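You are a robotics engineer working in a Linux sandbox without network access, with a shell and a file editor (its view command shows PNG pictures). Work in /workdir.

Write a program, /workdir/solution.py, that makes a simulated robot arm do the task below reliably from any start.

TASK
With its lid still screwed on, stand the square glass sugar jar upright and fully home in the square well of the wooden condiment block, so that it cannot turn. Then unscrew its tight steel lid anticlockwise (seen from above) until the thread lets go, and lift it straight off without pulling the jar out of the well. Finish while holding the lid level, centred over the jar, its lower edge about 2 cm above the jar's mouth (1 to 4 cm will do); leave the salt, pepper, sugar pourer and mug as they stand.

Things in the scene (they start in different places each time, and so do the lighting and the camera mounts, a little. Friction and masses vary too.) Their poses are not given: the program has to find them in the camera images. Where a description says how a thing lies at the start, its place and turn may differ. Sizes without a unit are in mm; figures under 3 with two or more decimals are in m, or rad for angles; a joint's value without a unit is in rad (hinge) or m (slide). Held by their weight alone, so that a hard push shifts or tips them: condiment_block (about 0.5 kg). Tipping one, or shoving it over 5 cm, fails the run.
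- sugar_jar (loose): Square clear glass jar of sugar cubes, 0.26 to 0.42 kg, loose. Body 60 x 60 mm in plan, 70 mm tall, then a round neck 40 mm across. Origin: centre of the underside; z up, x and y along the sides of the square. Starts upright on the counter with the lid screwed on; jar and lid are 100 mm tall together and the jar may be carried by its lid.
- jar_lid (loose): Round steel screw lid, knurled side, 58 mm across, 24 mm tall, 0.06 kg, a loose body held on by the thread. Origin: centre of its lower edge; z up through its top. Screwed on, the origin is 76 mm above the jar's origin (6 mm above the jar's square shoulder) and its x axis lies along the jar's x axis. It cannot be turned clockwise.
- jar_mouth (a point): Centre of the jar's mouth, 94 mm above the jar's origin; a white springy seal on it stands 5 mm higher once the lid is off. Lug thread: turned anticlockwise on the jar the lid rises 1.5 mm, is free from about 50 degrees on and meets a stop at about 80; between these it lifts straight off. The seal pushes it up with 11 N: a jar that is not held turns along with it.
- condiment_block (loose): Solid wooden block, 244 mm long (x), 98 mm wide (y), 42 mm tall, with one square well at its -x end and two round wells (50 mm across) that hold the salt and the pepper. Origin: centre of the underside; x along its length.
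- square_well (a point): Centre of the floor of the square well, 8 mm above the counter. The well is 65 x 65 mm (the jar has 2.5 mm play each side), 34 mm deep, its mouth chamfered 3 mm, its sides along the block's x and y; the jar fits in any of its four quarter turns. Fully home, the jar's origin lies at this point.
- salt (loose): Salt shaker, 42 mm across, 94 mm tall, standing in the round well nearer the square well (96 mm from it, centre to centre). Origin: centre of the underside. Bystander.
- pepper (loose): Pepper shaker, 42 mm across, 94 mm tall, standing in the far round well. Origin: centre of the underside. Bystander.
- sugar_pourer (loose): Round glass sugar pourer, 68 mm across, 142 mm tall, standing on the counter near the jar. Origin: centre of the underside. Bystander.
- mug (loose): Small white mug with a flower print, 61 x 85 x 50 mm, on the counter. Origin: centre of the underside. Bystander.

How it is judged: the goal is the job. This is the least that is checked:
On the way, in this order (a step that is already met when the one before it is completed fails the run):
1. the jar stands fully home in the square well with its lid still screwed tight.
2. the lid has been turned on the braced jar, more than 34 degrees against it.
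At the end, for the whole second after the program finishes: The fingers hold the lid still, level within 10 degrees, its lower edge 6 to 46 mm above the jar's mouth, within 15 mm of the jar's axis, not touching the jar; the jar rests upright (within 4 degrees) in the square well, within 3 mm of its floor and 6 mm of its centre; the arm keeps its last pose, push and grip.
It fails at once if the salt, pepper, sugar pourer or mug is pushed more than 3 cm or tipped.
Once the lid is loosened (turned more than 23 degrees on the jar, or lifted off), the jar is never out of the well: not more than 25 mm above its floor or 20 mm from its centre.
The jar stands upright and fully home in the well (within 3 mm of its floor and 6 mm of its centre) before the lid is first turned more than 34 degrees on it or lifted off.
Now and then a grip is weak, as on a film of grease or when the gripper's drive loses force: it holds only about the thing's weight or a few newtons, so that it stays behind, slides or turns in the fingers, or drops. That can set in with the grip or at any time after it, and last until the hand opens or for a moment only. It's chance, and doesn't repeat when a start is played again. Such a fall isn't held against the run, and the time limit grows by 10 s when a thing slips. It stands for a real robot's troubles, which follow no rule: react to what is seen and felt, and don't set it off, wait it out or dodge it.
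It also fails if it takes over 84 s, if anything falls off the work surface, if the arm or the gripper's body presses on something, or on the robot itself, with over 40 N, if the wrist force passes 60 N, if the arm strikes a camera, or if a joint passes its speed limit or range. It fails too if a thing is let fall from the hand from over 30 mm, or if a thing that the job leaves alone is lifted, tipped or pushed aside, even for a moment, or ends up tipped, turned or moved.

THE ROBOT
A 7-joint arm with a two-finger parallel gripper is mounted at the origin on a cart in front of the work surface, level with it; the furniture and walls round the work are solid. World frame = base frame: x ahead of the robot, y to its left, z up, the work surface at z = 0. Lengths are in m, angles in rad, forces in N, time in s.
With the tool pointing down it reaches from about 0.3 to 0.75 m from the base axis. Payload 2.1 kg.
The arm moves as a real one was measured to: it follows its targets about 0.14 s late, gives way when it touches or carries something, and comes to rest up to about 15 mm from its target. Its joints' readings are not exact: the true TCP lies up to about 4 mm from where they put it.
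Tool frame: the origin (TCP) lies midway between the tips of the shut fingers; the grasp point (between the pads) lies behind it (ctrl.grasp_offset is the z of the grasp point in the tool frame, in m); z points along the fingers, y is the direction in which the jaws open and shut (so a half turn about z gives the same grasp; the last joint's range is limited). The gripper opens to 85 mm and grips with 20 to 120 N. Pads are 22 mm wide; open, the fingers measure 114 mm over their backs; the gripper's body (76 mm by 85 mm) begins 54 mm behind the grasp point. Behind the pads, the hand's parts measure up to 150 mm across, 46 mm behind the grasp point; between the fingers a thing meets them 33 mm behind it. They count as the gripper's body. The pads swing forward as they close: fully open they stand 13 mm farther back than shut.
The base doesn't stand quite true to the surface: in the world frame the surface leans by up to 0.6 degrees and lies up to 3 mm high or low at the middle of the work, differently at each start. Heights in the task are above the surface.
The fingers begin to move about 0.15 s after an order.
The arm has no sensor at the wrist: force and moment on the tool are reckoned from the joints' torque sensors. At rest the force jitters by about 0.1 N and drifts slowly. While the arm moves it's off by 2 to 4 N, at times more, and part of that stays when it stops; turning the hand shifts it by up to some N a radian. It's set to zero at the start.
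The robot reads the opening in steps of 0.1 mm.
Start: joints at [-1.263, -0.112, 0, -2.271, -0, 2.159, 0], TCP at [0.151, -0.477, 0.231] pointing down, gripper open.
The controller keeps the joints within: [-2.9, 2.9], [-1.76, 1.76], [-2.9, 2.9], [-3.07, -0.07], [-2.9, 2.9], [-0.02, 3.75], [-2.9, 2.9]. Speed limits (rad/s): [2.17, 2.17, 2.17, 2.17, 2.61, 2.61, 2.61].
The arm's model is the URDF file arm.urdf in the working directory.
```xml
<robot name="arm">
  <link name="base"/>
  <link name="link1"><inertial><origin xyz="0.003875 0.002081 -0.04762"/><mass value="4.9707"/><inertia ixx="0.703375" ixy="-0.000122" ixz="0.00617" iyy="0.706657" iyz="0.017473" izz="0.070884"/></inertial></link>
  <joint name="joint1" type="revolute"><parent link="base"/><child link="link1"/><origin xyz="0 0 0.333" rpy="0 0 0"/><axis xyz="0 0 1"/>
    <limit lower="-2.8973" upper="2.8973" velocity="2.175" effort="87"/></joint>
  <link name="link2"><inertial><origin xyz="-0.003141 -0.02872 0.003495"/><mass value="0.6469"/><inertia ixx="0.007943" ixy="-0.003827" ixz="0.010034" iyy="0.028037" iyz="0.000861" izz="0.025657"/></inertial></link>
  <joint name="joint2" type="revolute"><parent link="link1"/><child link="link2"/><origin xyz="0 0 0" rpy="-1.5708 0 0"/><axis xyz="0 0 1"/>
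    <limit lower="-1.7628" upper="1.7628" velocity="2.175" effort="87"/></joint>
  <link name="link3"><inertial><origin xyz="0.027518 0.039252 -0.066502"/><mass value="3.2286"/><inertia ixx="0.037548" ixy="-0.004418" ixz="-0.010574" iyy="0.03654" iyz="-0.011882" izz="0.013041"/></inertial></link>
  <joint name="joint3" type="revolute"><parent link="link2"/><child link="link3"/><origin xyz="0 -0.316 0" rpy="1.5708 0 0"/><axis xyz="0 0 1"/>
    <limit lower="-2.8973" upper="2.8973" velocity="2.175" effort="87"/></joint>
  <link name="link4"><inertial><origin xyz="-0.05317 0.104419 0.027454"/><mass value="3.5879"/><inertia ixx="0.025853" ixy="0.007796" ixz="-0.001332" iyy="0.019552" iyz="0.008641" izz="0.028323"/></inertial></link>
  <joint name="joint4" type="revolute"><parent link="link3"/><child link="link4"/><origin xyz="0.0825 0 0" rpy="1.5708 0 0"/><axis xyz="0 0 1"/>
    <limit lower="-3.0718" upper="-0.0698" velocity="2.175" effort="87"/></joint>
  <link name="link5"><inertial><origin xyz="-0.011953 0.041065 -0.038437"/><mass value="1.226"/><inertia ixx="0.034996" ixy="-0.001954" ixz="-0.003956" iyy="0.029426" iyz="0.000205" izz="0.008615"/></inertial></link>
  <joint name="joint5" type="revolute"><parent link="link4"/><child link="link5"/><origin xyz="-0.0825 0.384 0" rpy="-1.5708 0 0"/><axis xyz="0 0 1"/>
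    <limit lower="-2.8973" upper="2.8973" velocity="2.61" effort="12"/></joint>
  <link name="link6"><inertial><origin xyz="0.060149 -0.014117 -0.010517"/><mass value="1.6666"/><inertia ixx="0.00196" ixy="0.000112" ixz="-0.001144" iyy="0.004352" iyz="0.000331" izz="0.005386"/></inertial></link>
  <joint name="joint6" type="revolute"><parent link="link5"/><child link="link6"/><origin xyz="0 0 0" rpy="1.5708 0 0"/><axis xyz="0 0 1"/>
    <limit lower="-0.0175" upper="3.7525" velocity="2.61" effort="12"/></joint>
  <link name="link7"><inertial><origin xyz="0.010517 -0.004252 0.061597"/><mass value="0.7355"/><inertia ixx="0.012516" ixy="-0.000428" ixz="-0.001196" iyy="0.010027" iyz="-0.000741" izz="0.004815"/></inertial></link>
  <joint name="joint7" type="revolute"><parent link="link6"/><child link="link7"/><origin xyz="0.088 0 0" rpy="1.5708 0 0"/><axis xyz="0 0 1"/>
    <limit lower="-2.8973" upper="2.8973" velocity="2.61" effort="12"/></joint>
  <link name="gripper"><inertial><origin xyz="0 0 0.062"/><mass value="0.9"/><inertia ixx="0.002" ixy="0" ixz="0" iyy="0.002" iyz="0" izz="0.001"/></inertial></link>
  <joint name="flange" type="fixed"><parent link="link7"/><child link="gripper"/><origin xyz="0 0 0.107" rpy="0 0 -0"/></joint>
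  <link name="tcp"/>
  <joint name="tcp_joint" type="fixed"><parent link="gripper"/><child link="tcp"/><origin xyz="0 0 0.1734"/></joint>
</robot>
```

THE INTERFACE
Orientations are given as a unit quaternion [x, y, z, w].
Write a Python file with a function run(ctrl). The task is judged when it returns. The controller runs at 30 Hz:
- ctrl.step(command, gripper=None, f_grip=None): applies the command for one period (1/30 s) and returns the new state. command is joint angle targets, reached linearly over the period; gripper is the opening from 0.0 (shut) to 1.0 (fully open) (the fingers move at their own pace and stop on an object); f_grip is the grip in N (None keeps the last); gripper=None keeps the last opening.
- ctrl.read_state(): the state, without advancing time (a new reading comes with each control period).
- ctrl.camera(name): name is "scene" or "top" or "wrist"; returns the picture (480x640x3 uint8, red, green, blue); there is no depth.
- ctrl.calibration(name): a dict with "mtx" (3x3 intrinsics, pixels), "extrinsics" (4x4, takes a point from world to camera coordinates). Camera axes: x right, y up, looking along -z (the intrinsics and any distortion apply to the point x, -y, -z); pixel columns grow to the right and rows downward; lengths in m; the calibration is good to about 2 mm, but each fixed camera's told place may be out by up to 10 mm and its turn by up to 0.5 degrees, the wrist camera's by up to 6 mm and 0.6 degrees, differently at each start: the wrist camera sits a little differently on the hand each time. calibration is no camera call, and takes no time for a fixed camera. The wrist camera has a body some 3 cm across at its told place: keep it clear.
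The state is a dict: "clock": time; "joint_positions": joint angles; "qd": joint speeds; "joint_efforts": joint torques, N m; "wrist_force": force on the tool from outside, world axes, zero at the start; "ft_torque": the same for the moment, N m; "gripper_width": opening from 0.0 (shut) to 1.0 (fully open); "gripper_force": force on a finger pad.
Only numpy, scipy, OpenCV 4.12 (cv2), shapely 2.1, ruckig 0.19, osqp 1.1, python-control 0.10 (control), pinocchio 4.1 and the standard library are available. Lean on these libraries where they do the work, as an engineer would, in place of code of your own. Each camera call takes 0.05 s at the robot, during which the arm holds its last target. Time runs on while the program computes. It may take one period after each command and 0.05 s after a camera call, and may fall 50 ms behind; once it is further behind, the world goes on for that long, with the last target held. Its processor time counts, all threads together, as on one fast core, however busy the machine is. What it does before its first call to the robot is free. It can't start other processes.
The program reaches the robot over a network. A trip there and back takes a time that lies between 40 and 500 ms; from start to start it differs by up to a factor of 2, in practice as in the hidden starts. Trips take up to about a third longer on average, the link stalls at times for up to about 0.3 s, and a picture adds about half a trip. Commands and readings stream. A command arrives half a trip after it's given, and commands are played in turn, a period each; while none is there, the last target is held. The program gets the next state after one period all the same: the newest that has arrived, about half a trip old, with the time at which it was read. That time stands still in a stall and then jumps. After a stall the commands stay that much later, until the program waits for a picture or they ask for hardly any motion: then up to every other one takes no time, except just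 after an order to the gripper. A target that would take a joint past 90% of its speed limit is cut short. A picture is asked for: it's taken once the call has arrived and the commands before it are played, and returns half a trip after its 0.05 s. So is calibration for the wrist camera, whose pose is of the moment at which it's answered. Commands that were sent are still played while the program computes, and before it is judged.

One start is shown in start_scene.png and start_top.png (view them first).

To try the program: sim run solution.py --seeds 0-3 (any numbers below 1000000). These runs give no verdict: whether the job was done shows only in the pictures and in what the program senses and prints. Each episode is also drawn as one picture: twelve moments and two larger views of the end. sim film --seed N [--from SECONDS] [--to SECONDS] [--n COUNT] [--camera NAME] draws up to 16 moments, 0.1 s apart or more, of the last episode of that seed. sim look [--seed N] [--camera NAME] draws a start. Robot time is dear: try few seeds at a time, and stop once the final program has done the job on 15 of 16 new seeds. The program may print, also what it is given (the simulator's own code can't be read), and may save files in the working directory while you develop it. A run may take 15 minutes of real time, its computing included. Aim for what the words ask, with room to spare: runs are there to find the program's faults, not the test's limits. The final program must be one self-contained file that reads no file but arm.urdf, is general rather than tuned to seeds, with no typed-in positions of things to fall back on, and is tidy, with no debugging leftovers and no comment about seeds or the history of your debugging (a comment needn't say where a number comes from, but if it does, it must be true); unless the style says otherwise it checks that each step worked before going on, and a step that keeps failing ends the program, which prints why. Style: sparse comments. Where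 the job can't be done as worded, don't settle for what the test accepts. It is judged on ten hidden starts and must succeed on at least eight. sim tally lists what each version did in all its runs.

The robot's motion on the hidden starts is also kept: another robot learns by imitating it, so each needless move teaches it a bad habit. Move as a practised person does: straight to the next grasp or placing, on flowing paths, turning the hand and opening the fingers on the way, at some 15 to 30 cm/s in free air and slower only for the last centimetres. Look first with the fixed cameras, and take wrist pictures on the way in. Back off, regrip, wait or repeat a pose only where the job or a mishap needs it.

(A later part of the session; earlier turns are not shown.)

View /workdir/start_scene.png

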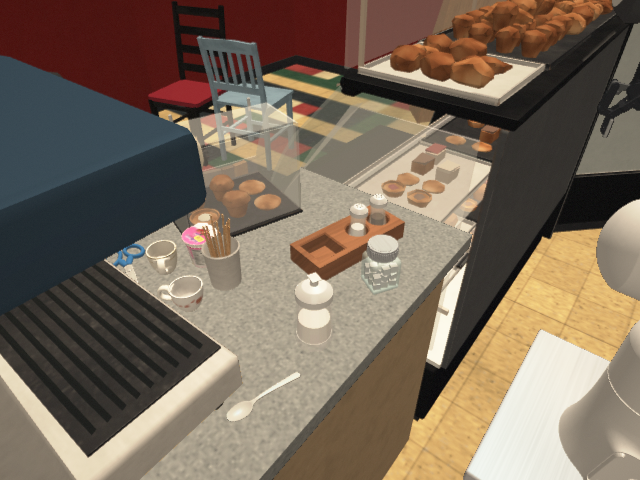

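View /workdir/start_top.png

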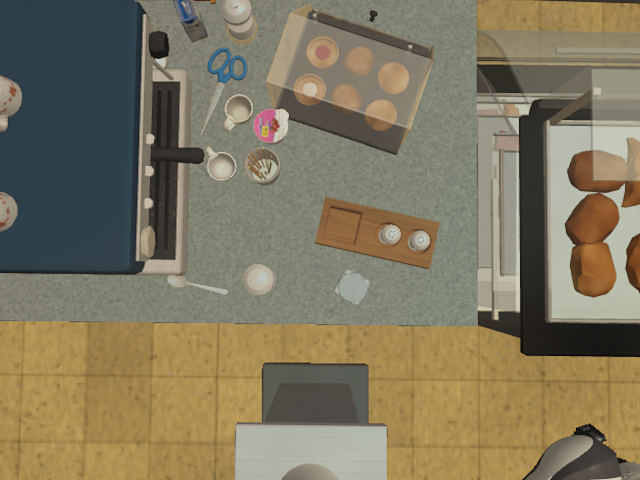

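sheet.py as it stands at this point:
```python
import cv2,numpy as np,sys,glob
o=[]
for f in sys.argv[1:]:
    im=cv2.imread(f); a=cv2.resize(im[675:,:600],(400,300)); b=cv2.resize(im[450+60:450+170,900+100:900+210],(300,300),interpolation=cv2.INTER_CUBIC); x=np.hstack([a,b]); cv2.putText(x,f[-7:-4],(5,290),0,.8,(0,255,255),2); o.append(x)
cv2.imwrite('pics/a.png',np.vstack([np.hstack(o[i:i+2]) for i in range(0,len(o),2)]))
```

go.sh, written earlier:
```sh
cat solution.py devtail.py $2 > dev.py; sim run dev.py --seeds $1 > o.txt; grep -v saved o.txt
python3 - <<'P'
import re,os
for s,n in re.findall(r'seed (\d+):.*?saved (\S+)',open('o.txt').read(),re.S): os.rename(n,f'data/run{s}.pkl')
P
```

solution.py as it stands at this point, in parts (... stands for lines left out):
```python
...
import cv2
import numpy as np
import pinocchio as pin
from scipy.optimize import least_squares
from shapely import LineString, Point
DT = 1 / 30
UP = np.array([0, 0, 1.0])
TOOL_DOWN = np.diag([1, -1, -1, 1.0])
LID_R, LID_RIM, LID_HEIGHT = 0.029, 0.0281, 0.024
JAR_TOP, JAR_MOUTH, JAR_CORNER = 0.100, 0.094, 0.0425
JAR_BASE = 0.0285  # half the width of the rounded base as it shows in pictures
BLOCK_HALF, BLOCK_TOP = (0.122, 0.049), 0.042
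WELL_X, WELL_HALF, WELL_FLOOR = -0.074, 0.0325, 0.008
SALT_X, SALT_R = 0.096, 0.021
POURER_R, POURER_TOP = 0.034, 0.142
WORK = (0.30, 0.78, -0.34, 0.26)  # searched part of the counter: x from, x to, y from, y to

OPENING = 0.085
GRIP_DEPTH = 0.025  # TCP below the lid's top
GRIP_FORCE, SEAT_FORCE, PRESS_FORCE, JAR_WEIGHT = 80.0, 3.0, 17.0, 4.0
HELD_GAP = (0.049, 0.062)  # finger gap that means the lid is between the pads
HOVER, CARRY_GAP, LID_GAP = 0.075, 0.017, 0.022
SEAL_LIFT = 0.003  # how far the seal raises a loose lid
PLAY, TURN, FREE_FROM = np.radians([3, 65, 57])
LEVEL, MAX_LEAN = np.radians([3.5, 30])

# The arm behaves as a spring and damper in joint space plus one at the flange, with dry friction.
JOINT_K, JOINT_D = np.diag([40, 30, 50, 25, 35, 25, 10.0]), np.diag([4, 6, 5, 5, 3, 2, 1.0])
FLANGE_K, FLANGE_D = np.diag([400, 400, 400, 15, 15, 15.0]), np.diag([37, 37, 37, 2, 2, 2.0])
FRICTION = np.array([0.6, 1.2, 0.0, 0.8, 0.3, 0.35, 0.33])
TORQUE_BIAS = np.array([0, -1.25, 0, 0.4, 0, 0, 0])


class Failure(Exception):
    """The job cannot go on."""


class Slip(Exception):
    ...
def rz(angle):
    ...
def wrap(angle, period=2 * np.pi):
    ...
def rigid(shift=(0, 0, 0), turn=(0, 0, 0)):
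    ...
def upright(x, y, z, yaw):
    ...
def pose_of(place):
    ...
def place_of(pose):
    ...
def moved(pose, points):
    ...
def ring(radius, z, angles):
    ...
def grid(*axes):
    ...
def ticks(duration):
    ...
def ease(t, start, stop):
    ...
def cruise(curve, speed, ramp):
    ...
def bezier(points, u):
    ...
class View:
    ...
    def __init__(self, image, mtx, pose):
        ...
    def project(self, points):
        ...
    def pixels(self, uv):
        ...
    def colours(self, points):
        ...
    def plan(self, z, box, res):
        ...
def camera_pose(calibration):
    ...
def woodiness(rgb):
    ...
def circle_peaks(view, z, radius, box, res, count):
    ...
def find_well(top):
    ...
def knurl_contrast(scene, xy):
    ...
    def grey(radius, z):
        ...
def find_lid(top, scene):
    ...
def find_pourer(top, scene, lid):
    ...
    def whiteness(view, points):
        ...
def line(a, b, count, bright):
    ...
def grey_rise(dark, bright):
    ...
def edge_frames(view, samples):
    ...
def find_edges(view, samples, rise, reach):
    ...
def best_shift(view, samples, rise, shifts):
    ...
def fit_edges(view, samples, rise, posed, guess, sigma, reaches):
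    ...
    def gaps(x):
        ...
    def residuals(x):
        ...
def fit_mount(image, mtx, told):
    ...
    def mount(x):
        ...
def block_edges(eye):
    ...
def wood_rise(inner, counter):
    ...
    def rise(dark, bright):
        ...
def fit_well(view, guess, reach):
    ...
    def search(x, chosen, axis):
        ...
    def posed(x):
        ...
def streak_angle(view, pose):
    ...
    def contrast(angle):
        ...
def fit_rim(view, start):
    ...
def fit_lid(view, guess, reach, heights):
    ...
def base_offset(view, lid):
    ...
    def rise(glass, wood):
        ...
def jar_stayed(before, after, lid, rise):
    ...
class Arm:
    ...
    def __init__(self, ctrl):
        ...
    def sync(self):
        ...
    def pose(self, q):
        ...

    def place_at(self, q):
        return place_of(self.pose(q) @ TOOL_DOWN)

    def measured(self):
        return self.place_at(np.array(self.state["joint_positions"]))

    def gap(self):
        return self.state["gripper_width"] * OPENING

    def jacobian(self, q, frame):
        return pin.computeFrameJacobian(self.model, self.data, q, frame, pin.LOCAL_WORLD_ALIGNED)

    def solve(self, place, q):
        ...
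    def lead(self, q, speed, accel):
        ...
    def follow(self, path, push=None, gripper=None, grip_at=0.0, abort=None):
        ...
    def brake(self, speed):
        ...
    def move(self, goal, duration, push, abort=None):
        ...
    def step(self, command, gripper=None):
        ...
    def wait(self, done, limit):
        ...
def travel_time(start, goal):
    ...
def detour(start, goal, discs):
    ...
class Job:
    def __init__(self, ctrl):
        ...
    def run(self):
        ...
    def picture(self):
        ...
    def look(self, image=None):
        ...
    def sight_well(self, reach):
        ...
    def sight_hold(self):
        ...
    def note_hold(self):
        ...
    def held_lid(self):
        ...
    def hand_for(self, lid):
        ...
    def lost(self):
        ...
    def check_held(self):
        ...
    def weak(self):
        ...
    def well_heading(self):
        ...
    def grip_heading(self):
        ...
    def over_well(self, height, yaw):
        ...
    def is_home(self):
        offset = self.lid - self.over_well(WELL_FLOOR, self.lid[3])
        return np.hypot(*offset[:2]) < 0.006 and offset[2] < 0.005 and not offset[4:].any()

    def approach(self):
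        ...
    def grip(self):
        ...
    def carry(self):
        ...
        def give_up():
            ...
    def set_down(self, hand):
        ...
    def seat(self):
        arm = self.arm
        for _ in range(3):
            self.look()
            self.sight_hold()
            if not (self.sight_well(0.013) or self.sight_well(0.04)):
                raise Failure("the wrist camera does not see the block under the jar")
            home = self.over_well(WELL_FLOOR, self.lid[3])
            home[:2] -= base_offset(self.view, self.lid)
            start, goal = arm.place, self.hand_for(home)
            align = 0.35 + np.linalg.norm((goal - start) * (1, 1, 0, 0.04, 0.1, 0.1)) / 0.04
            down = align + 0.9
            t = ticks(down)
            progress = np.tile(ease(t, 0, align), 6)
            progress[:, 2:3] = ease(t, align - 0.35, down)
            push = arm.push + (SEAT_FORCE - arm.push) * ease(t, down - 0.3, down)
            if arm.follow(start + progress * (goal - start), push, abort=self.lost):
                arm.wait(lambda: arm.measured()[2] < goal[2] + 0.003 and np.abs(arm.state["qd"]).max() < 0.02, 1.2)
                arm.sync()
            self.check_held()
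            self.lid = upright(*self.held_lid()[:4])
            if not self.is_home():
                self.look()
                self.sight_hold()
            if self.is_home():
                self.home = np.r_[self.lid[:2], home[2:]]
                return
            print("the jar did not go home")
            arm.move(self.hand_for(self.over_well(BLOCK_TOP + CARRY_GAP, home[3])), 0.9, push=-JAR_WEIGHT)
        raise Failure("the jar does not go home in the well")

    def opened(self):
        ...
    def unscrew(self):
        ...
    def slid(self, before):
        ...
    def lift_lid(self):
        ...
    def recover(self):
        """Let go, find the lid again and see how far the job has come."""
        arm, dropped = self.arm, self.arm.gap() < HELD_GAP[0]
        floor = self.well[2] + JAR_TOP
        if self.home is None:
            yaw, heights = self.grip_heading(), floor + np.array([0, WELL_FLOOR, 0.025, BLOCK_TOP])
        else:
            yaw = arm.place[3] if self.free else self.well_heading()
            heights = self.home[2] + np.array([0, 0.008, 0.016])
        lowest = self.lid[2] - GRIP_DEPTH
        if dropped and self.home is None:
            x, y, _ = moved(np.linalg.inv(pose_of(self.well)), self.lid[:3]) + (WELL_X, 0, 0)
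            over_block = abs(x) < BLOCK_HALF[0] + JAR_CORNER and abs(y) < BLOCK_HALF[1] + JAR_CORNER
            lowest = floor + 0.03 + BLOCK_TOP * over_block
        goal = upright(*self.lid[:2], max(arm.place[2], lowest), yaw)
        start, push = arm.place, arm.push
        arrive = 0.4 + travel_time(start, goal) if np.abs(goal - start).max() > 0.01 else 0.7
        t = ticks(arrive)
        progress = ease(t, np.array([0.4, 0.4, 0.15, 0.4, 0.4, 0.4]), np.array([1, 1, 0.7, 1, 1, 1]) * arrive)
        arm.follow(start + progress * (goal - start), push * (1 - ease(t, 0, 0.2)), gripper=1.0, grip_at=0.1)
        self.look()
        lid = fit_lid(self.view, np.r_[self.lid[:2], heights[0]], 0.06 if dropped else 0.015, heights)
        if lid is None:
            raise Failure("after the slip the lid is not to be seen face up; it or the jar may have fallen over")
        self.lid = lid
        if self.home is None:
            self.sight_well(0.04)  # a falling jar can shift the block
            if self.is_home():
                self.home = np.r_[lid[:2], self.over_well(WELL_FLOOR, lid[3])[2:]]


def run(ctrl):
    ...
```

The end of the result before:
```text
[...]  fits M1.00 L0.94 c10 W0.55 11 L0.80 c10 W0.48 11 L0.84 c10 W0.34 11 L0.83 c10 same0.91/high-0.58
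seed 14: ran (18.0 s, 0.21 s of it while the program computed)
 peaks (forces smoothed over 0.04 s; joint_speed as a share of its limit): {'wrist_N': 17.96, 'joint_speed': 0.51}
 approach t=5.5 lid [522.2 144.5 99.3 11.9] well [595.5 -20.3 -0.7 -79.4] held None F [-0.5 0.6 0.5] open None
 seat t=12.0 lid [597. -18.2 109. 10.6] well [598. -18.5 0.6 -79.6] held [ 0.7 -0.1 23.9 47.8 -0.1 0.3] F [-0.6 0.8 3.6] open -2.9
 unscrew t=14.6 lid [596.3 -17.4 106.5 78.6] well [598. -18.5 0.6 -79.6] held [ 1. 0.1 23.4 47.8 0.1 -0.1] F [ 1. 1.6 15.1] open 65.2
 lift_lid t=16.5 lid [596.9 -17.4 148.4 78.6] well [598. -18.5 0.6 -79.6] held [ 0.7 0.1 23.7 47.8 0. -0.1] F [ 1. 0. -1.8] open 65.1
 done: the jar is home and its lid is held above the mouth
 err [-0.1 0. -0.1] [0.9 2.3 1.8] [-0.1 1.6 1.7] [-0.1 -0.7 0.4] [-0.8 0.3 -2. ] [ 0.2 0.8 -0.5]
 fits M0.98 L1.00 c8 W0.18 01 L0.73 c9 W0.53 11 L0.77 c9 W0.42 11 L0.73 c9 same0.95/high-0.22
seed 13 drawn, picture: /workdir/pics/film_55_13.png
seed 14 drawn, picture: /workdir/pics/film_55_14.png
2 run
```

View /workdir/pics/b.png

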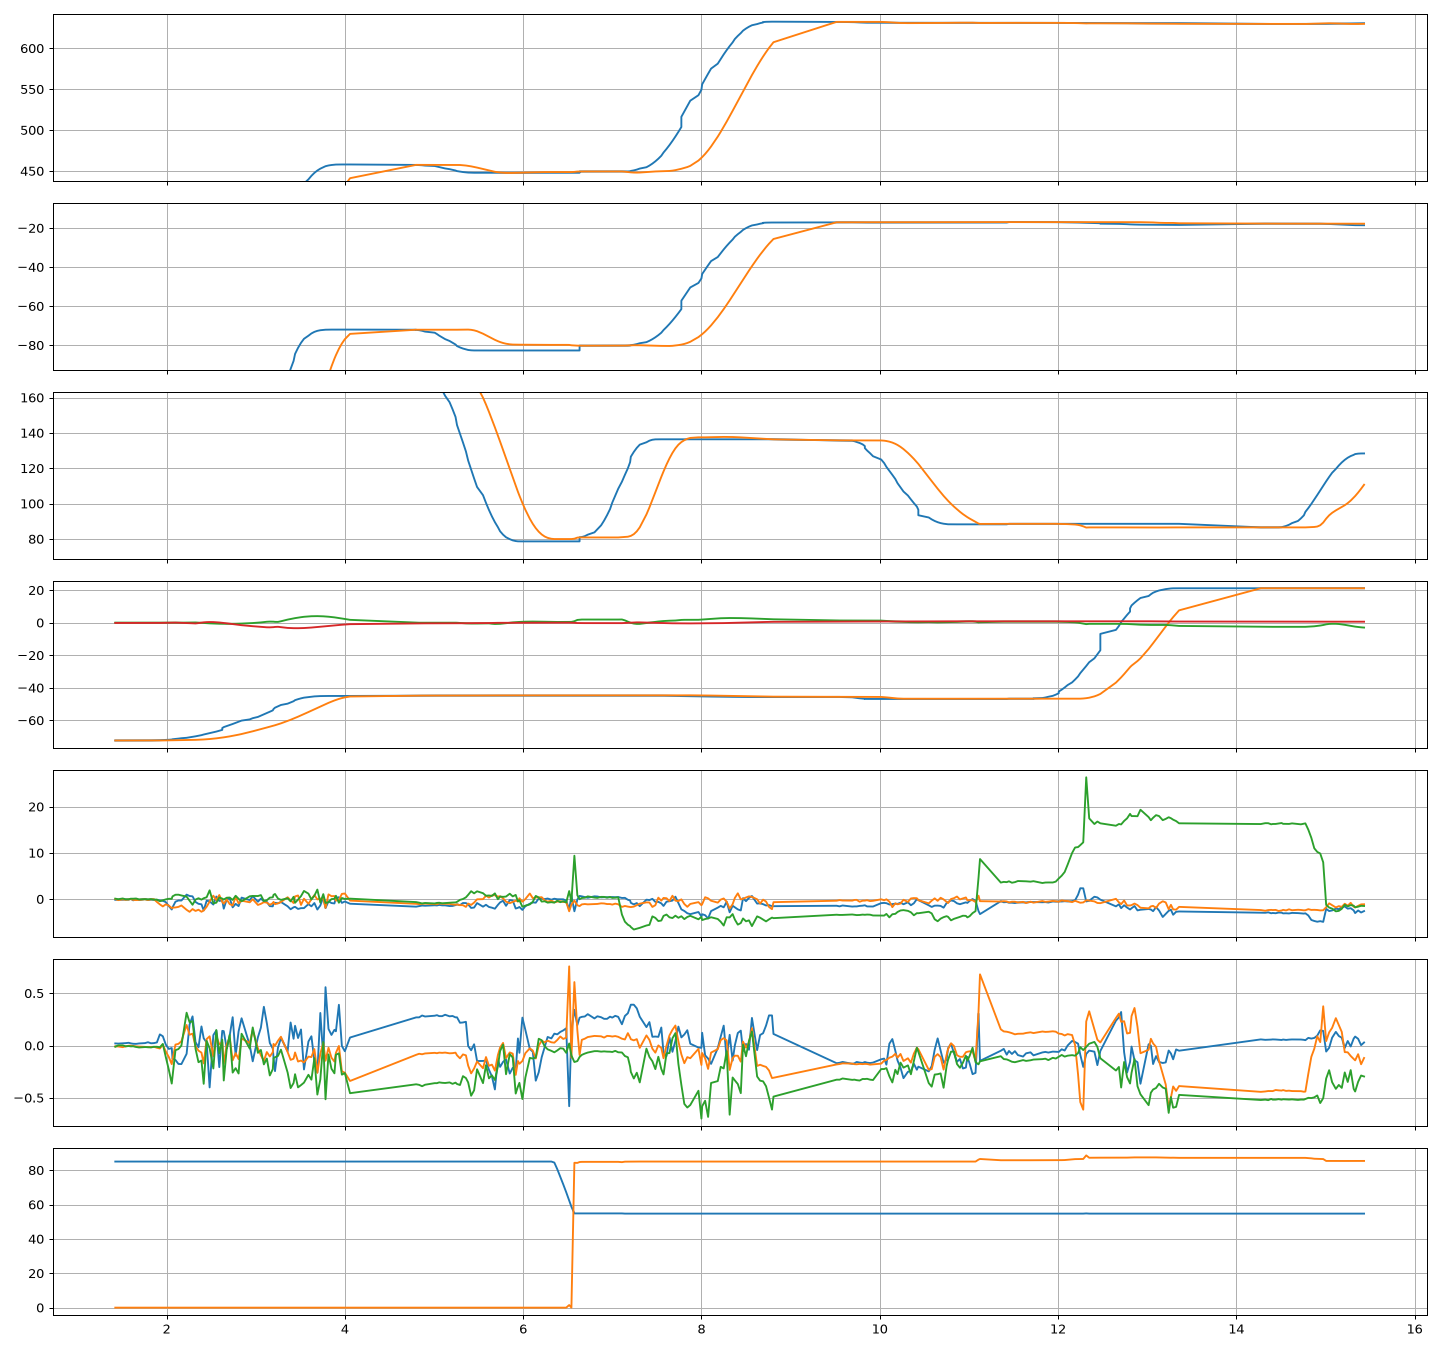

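```bash
cd /workdir; sed -i 's/np.array(\[0.6, 1.2, 0.0/np.array([0.95, 1.2, 0.0/; s/np.array(\[0, -1.25, 0, 0.4,/np.array([-0.28, -1.25, 0, 0.4,/' solution.py
cat > i2.py <<'E'
_bo=base_offset; ONCE=[np.array([.007,0])]
def base_offset(v,l): return _bo(v,l)+(ONCE.pop() if ONCE else 0)
E
bash go.sh 13 i2.py | grep -v '^    grip  \|printed' | sed 's/   0.    0. \]/]/g; s/  */ /g';  bash go.sh 25 | grep  'err\|peaks\|done\|again\|stopped'
```

```text
seed 13: ran (20.15 s, 0.17 s of it while the program computed)
 peaks (forces smoothed over 0.04 s; joint_speed as a share of its limit): {'wrist_N': 19.32, 'joint_speed': 0.53}
 approach t=4.0 lid [ 478.9 -131. 100.7 161.5 0. 0. ] well [612.6 -9.8 -2.7 -96.8] held None F [ 1.7 -0.1 0.8] open None
 the jar did not go home
 seat t=14.6 lid [609.5 -8.9 109.6 173.2] well [612.4 -9.5 1.1 -96.8] held [ 0.2 0. 24. -154.4 -0.9 1.4] F [2.7 0.3 2.3] open -3.0
 unscrew t=17.0 lid [ 609.6 -8.8 106.5 -118.4 0. 0. ] well [612.4 -9.5 1.1 -96.8] held [ 0.9 0.2 23. -154.2 -0.6 1. ] F [ 6.2 -0.7 16.2] open 65.4
 lift_lid t=18.7 lid [ 609.2 -8.6 148.6 -118.4 0. 0. ] well [612.4 -9.5 1.1 -96.8] held [ 0.4 0.1 23.5 -154.4 -0.7 1. ] F [ 3.3 -1.5 -1.2] open 65.4
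 done: the jar is home and its lid is held above the mouth
 err [-0.3 0.7 -0.3] [1.3 0.9 2. ] [0.5 0.1 1. ] [ 6.7 -0.7 30.6] [ 0. -0. 0.] [ 0.9 -0.3 1.4] [0.1 0.2 0.5] [-0.4 -0.7 -2.2] [-0. 0.6 -1. ]
 fits M1.00 L0.94 c9 W0.55 11 L0.89 c10 W0.48 11 L0.66 T0.89 c11 L0.83 c10 W0.50 11 L0.88 c10 W0.34 11 L0.85 c10 same0.93/high-0.54
seed 13 drawn, picture: /workdir/pics/film_56_13.png
1 run
  peaks (forces smoothed over 0.04 s; joint_speed as a share of its limit): {'wrist_N': 16.58, 'joint_speed': 0.5}
    done: the jar is home and its lid is held above the mouth
    err [-0.2  0.2  0.1] [ 1.8 -0.7  2.3] [-0.8  0.7  0.9] [-1.  -0.1 -1.3] [-0.9  0.2 -1.9] [-0.   0.1 -0.2]
```

```bash
cd /workdir; awk 'length>120' solution.py; md5sum solution.py; sim run solution.py --seeds 200-207 | grep -v 'printed:\|drawn' | sed 's/(forces.*limit)//'; sim run solution.py --seeds 208-215 | grep -v 'printed:\|drawn' | sed 's/(forces.*limit)//'; python3 sheet.py pics/film_*_20[0-7].png; cp pics/a.png pics/c.png; python3 sheet.py pics/film_*_20[89].png pics/film_*_21?.png
```

View /workdir/pics/c.png

View /workdir/pics/a.png

```text
81d23192ae2ce23326c6f396535885cf  solution.py
seed 200: ran (24.27 s, 0.29 s of it while the program computed)
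  peaks : {'wrist_N': 16.84, 'joint_speed': 0.51}
    the jar did not go home
    done: the jar is home and its lid is held above the mouth
seed 201: ran (17.27 s, 0.3 s of it while the program computed)
  peaks : {'wrist_N': 16.67, 'joint_speed': 0.51}
    done: the jar is home and its lid is held above the mouth
seed 202: ran (16.51 s, 0.29 s of it while the program computed)
  peaks : {'wrist_N': 16.93, 'joint_speed': 0.51}
    done: the jar is home and its lid is held above the mouth
seed 203: ran (17.62 s, 0.25 s of it while the program computed)
  peaks : {'wrist_N': 16.98, 'joint_speed': 0.51}
    done: the jar is home and its lid is held above the mouth
seed 204: ran (18.14 s, 0.23 s of it while the program computed)
  peaks : {'wrist_N': 16.98, 'joint_speed': 0.51}
    done: the jar is home and its lid is held above the mouth
seed 205: ran (18.32 s, 0.05 s of it while the program computed)
  peaks : {'wrist_N': 17.02, 'joint_speed': 0.51}
    done: the jar is home and its lid is held above the mouth
seed 206: ran (18.17 s, 0.26 s of it while the program computed)
  peaks : {'wrist_N': 16.55, 'joint_speed': 0.5}
    done: the jar is home and its lid is held above the mouth
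seed 207: ran (15.87 s, 0.24 s of it while the program computed)
  peaks : {'wrist_N': 16.87, 'joint_speed': 0.51}
    done: the jar is home and its lid is held above the mouth
8 run
seed 208: ran (20.94 s, 0.33 s of it while the program computed)
  peaks : {'wrist_N': 16.71, 'joint_speed': 0.5}
    gripping again: the grip weakened as the jar was lifted
    done: the jar is home and its lid is held above the mouth
seed 209: ran (19.06 s, 0.23 s of it while the program computed)
  peaks : {'wrist_N': 16.8, 'joint_speed': 0.51}
    done: the jar is home and its lid is held above the mouth
seed 210: ran (17.46 s, 0.23 s of it while the program computed)
  peaks : {'wrist_N': 16.91, 'joint_speed': 0.51}
    done: the jar is home and its lid is held above the mouth
seed 211: ran (17.5 s, 0.24 s of it while the program computed)
  peaks : {'wrist_N': 18.15, 'joint_speed': 0.51}
    done: the jar is home and its lid is held above the mouth
seed 212: ran (21.26 s, 0.35 s of it while the program computed)
  peaks : {'wrist_N': 16.79, 'joint_speed': 0.48}
    gripping again: the grip weakened as the jar was lifted
    done: the jar is home and its lid is held above the mouth
seed 213: ran (18.17 s, 0.26 s of it while the program computed)
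  peaks : {'wrist_N': 18.05, 'joint_speed': 0.51}
    done: the jar is home and its lid is held above the mouth
seed 214: ran (17.27 s, 0.22 s of it while the program computed)
  peaks : {'wrist_N': 16.59, 'joint_speed': 0.51}
    done: the jar is home and its lid is held above the mouth
seed 215: ran (16.35 s, 0.23 s of it while the program computed)
  peaks : {'wrist_N': 16.76, 'joint_speed': 0.5}
    done: the jar is home and its lid is held above the mouth
8 run
```

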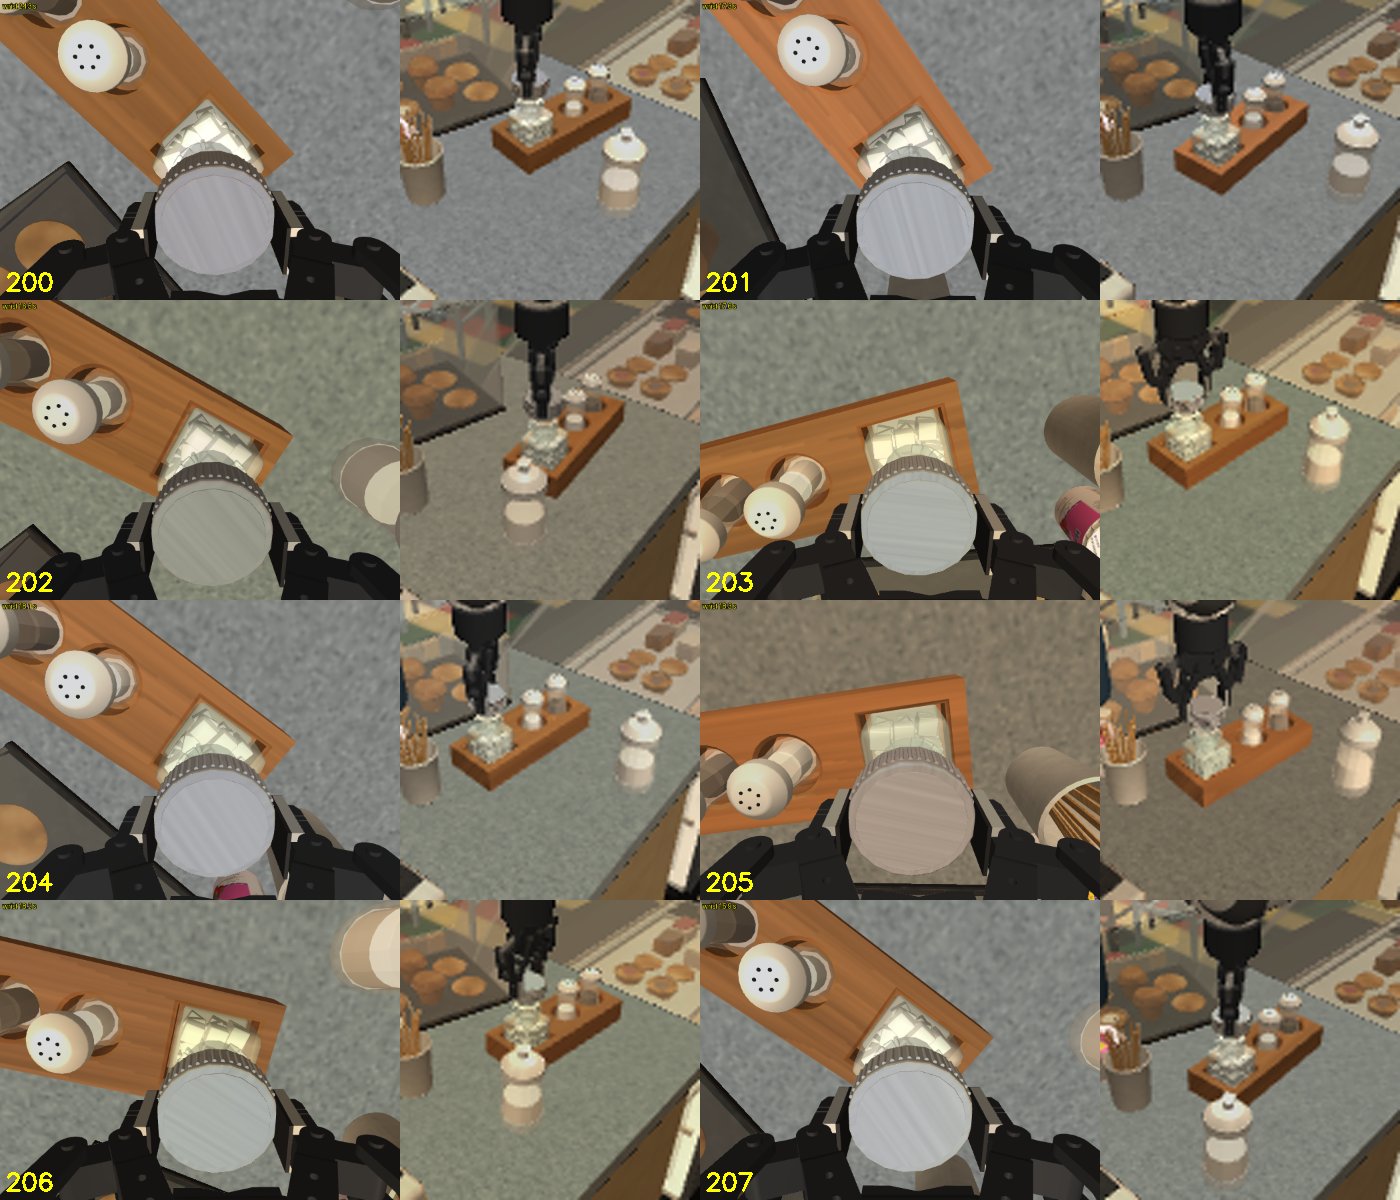

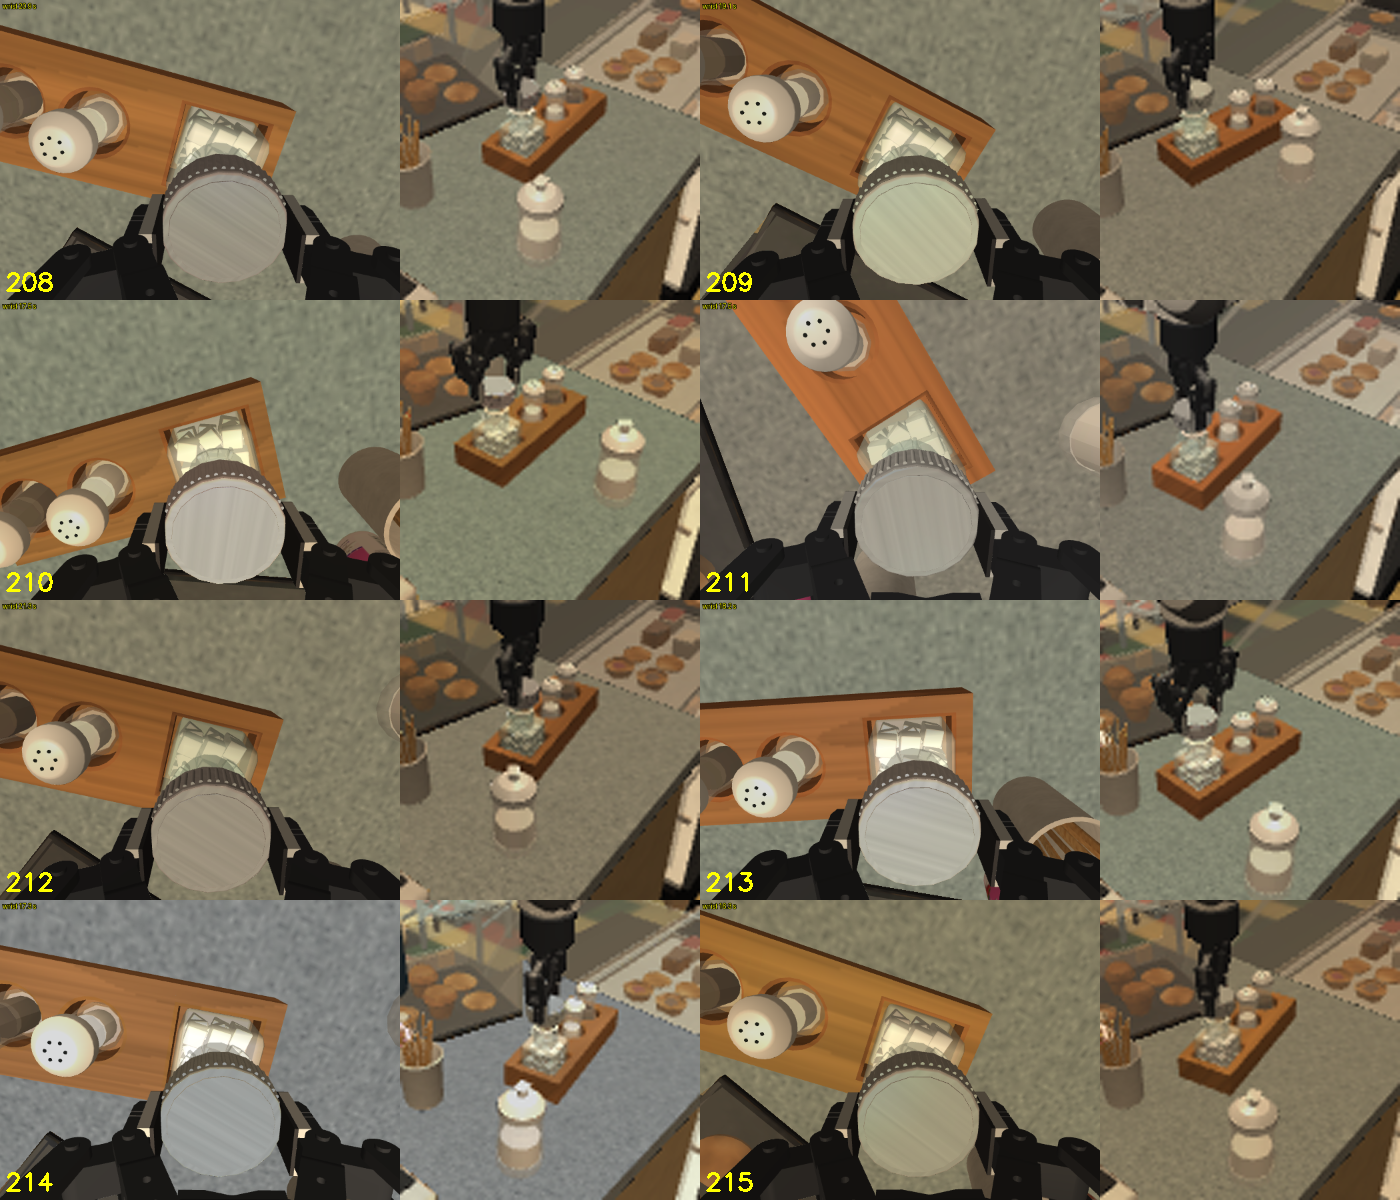

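```bash
cd /workdir; f=$(sim film --seed 200 --from 10 --to 19 --n 16 --camera wrist | awk '{print $2}'); cp $f pics/a.png; sim tally solution.py; md5sum solution.py; grep -n 'seed\|pickle\|open(' solution.py
```

View /workdir/pics/a.png

```text
versions 1-5: 17 runs
version 6, dev.py: 1 runs, on seeds 4; peak wrist force 8 N, highest fall 17 mm, largest shift of a thing to be left alone 0 mm
version 7, dev.py: 1 runs, on seeds 4; peak wrist force 17 N, highest fall 5 mm, largest shift of a thing to be left alone 10 mm
version 8, dev.py: 1 runs, on seeds 5; peak wrist force 16 N, highest fall 8 mm, largest shift of a thing to be left alone 1 mm
version 9, dev.py: 6 runs, on seeds 6-11; peak wrist force 19 N, highest fall 0 mm, largest shift of a thing to be left alone 0 mm
version 10, probe.py: 16 runs, on seeds 12-27; peak wrist force 0 N, highest fall 0 mm, largest shift of a thing to be left alone 0 mm
version 11, dev.py: 1 runs, on seeds 18; peak wrist force 18 N, highest fall 0 mm, largest shift of a thing to be left alone 0 mm
version 12, solution.py: 8 runs, on seeds 100-107; peak wrist force 36 N, highest fall 3 mm, largest shift of a thing to be left alone 2 mm
version 13, dev.py: 1 runs, on seeds 105; peak wrist force 36 N, highest fall 2 mm, largest shift of a thing to be left alone 2 mm
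version 14, dev.py: 3 runs, on seeds 13-14,105; peak wrist force 18 N, highest fall 0 mm, largest shift of a thing to be left alone 0 mm
version 15, dev.py: 1 runs, on seeds 13; peak wrist force 19 N, highest fall 0 mm, largest shift of a thing to be left alone 0 mm
version 16, dev.py: 1 runs, on seeds 25; peak wrist force 17 N, highest fall 0 mm, largest shift of a thing to be left alone 0 mm
version 17, solution.py as it stands: 16 runs, on seeds 200-215; peak wrist force 18 N, highest fall 1 mm, largest shift of a thing to be left alone 1 mm
81d23192ae2ce23326c6f396535885cf  solution.py
```

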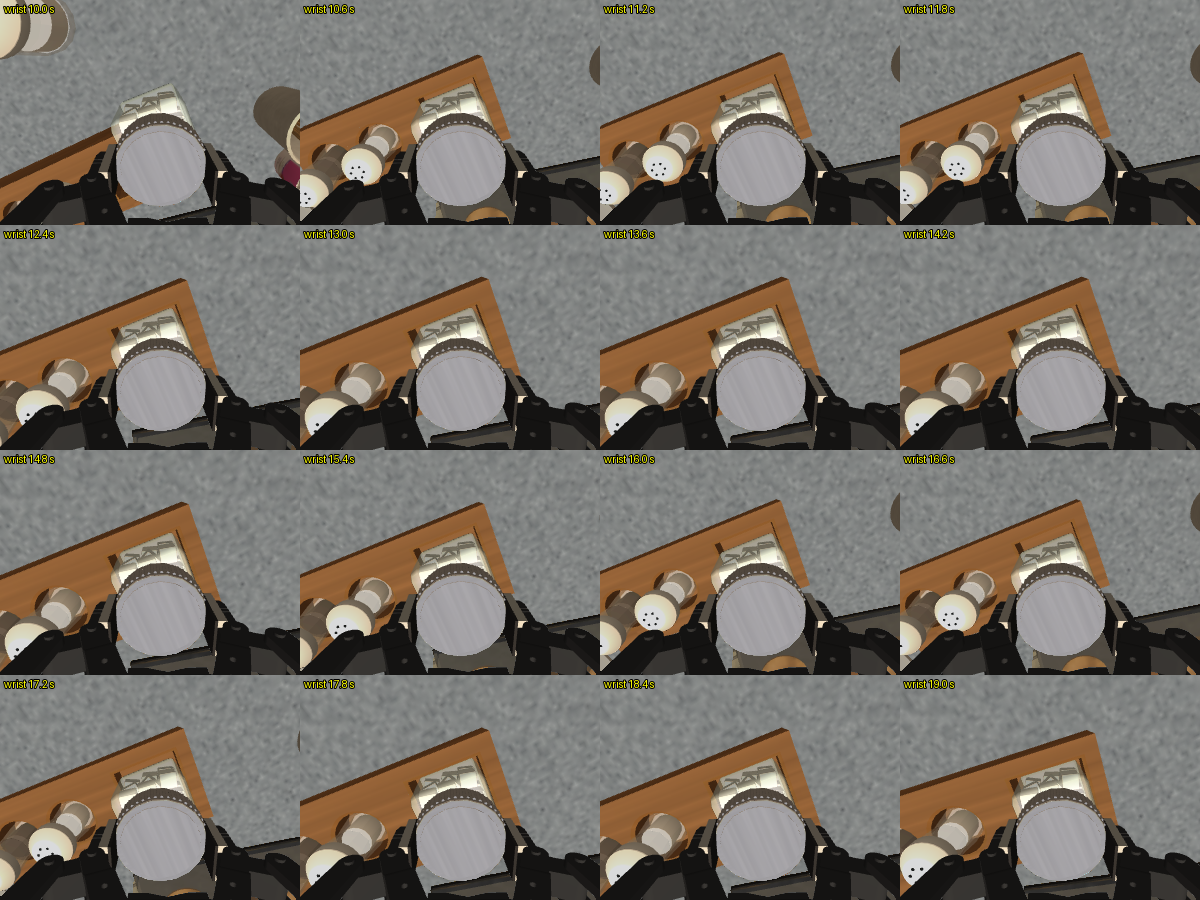

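```bash
cd /workdir; bash go.sh 200 | grep -v '^    grip  \|printed' | sed 's/   0.    0. \]/]/g; s/  */ /g'; python3 - <<'E'
import pickle,numpy as np,glob
np.set_printoptions(precision=1,suppress=True)
L=pickle.load(open('data/run200.pkl','rb'))
for i,g,r,o in L['wells']: print('well',i,g[:3]*1e3,None if o is None else o[:3]*1e3)
for i,g,r,h,o in L['lids']: print('lid',i,g[:3]*1e3,o[:3]*1e3,o[4:]*57)
E
python3 show.py 200
```

View /workdir/pics/a.png

```text
seed 200: ran (25.0 s, 0.33 s of it while the program computed)
 peaks (forces smoothed over 0.04 s; joint_speed as a share of its limit): {'wrist_N': 16.88, 'joint_speed': 0.51}
 approach t=5.6 lid [478.3 157.1 101.5 156.4] well [626.5 -85.9 1.5 -99.3] held None F [ 0.9 -0.1 0.4] open None
 the jar did not go home
 seat t=18.6 lid [629.7 -82.8 112. 171. ] well [630.9 -83.6 0.4 -99. ] held [ -1.4 -0.1 23.8 -158.9 -0.2 0.4] F [ 0. -0.9 3.1] open -3.0
 unscrew t=21.5 lid [ 629.3 -84. 109.8 -120.9 0. 0. ] well [630.9 -83.6 0.4 -99.1] held [ -1.3 -0.1 23.6 -158.8 0.2 0.3] F [ 2.3 -0.1 15.3] open 65.2
 lift_lid t=23.4 lid [ 629.6 -82.8 147.3 -120.8 0. 0. ] well [630.9 -83.6 0.4 -99.1] held [ -1.4 -0.1 23.6 -158.8 0.1 0.2] F [-0.9 -0.4 -1.8] open 65.3
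 done: the jar is home and its lid is held above the mouth
 err [-0.1 0.4 -0.5] [ 1.6 -0.5 1.7] [-0.2 0.8 1. ] [1.7 0.2 6. ] [0. 0. 0.] [0.7 0.3 0.1] [1. 0.4 3.5] [-0.4 -1.4 -2. ] [-0. 0.2 -1.1]
 fits M1.00 L1.00 c7 W0.00 00 L0.85 c8 W0.47 11 L0.78 c8 L0.82 c8 W0.44 11 L0.81 c7 W0.34 11 L0.85 c8 same0.91/high-0.31
seed 200 drawn, picture: /workdir/pics/film_74_200.png
1 run
well 0 [626.5 -85.9   1.5] None
well 1 [626.5 -85.9   1.5] [630.4 -83.4  -2.4]
well 3 [630.4 -83.4  -2.4] [630.9 -83.6   0.4]
well 4 [630.9 -83.6   0.4] [629.4 -83.1   2.1]
lid 0 [478. 148. 100.] [478.3 157.1 101.5] [0. 0.]
lid 1 [626.3 -85.  161.5] [626.4 -85.2 161.7] [0. 0.]
lid 2 [630.4 -82.9 111.6] [630.4 -83.  111.6] [0. 0.]
lid 3 [631.1 -83.1 156.8] [630.9 -83.  157.1] [0. 0.]
lid 4 [629.3 -84.  110. ] [629.3 -84.  109.8] [0. 0.]
lid 5 [629.7 -82.7 147.3] [629.6 -82.8 147.3] [0. 0.]
```

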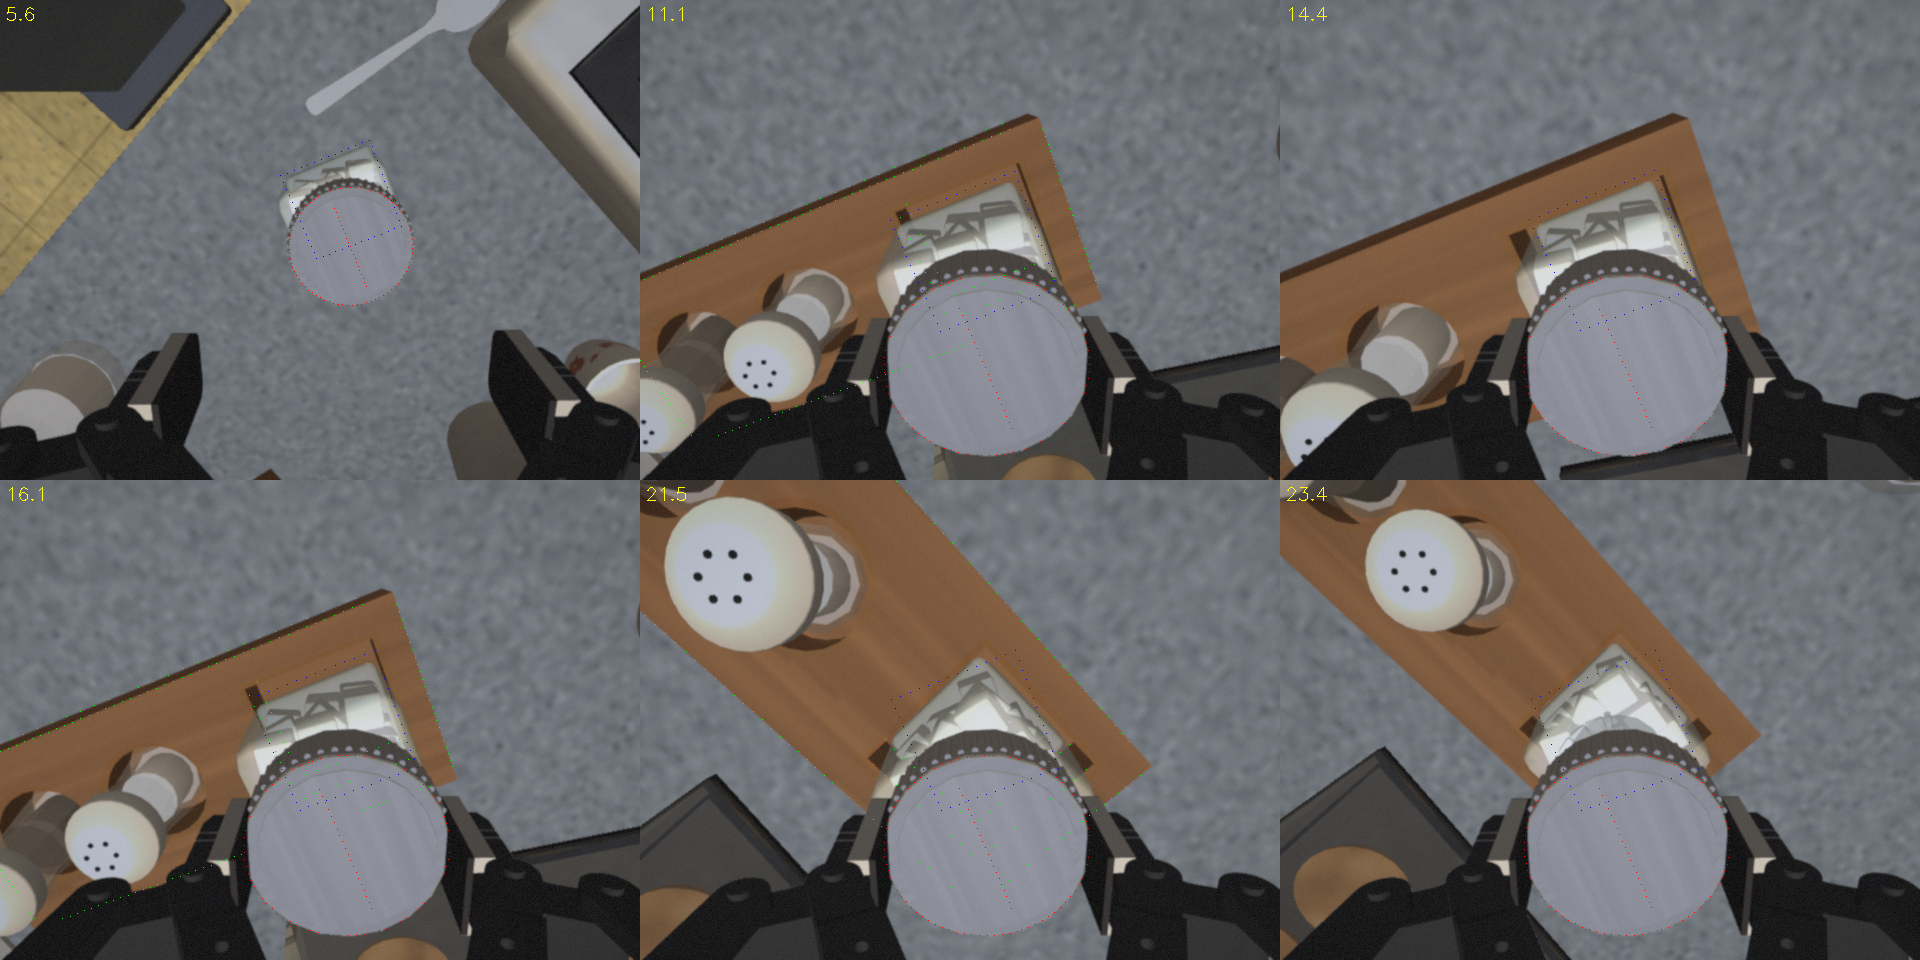

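```bash
cd /workdir; cat > ed.py <<'E'
s=open('solution.py').read()
def rep(a,b):
    global s
    assert s.count(a)==1,(s.count(a),a); s=s.replace(a,b)
rep("offset[2] < 0.005 and","offset[2] < HOME_SLACK and")
rep("arm.wait(lambda: arm.measured()[2] < goal[2] + 0.003 and np.abs(arm.state[\"qd\"]).max() < 0.02, 1.2)","arm.wait(lambda: arm.measured()[2] < goal[2] + HOME_SLACK and arm.at_rest(), 1.2)")
rep("    def gap(self):","    def at_rest(self):\n        return np.abs(self.state[\"qd\"]).max() < 0.02\n\n    def gap(self):")
rep("SEAL_LIFT = ","HOME_SLACK = 0.011  # covers the error in the well's height; a jar caught on the rim is 30 mm high\nSEAL_LIFT = ")
rep("np.r_[self.lid[:2], home[2:]]","upright(*self.lid[:3], home[3])")
rep("np.r_[lid[:2], self.over_well(WELL_FLOOR, lid[3])[2:]]","upright(*lid[:3], self.over_well(WELL_FLOOR, lid[3])[3])")
open('solution.py','w').write(s)
E
python3 ed.py; awk 'length>120' solution.py; F(){ grep -v 'printed:\|drawn' | sed 's/(forces.*limit)//' | tr -s ' \n' ' ' | sed 's/seed/\nseed/g'; }; sim run solution.py --seeds 200 | F; sim run solution.py --seeds 300-307 | F
```

```text

seed 200: ran (19.02 s, 0.17 s of it while the program computed) peaks : {'wrist_N': 17.29, 'joint_speed': 0.51} done: the jar is home and its lid is held above the mouth 1 run 
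seed 300: ran (16.81 s, 0.25 s of it while the program computed) peaks : {'wrist_N': 16.77, 'joint_speed': 0.5} done: the jar is home and its lid is held above the mouth 
seed 301: ran (17.97 s, 0.28 s of it while the program computed) peaks : {'wrist_N': 18.47, 'joint_speed': 0.51} done: the jar is home and its lid is held above the mouth 
seed 302: ran (17.42 s, 0.22 s of it while the program computed) peaks : {'wrist_N': 16.91, 'joint_speed': 0.59} done: the jar is home and its lid is held above the mouth 
seed 303: ran (16.41 s, 0.26 s of it while the program computed) peaks : {'wrist_N': 16.7, 'joint_speed': 0.49} done: the jar is home and its lid is held above the mouth 
seed 304: ran (16.33 s, 0.25 s of it while the program computed) peaks : {'wrist_N': 16.54, 'joint_speed': 0.51} done: the jar is home and its lid is held above the mouth 
seed 305: ran (16.17 s, 0.33 s of it while the program computed) peaks : {'wrist_N': 17.12, 'joint_speed': 0.51} done: the jar is home and its lid is held above the mouth 
seed 306: ran (15.27 s, 0.05 s of it while the program computed) peaks : {'wrist_N': 15.57, 'joint_speed': 0.51} done: the jar is home and its lid is held above the mouth 
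seed 307: ran (16.61 s, 0.28 s of it while the program computed) peaks : {'wrist_N': 16.95, 'joint_speed': 0.51} done: the jar is home and its lid is held above the mouth 8 run
```

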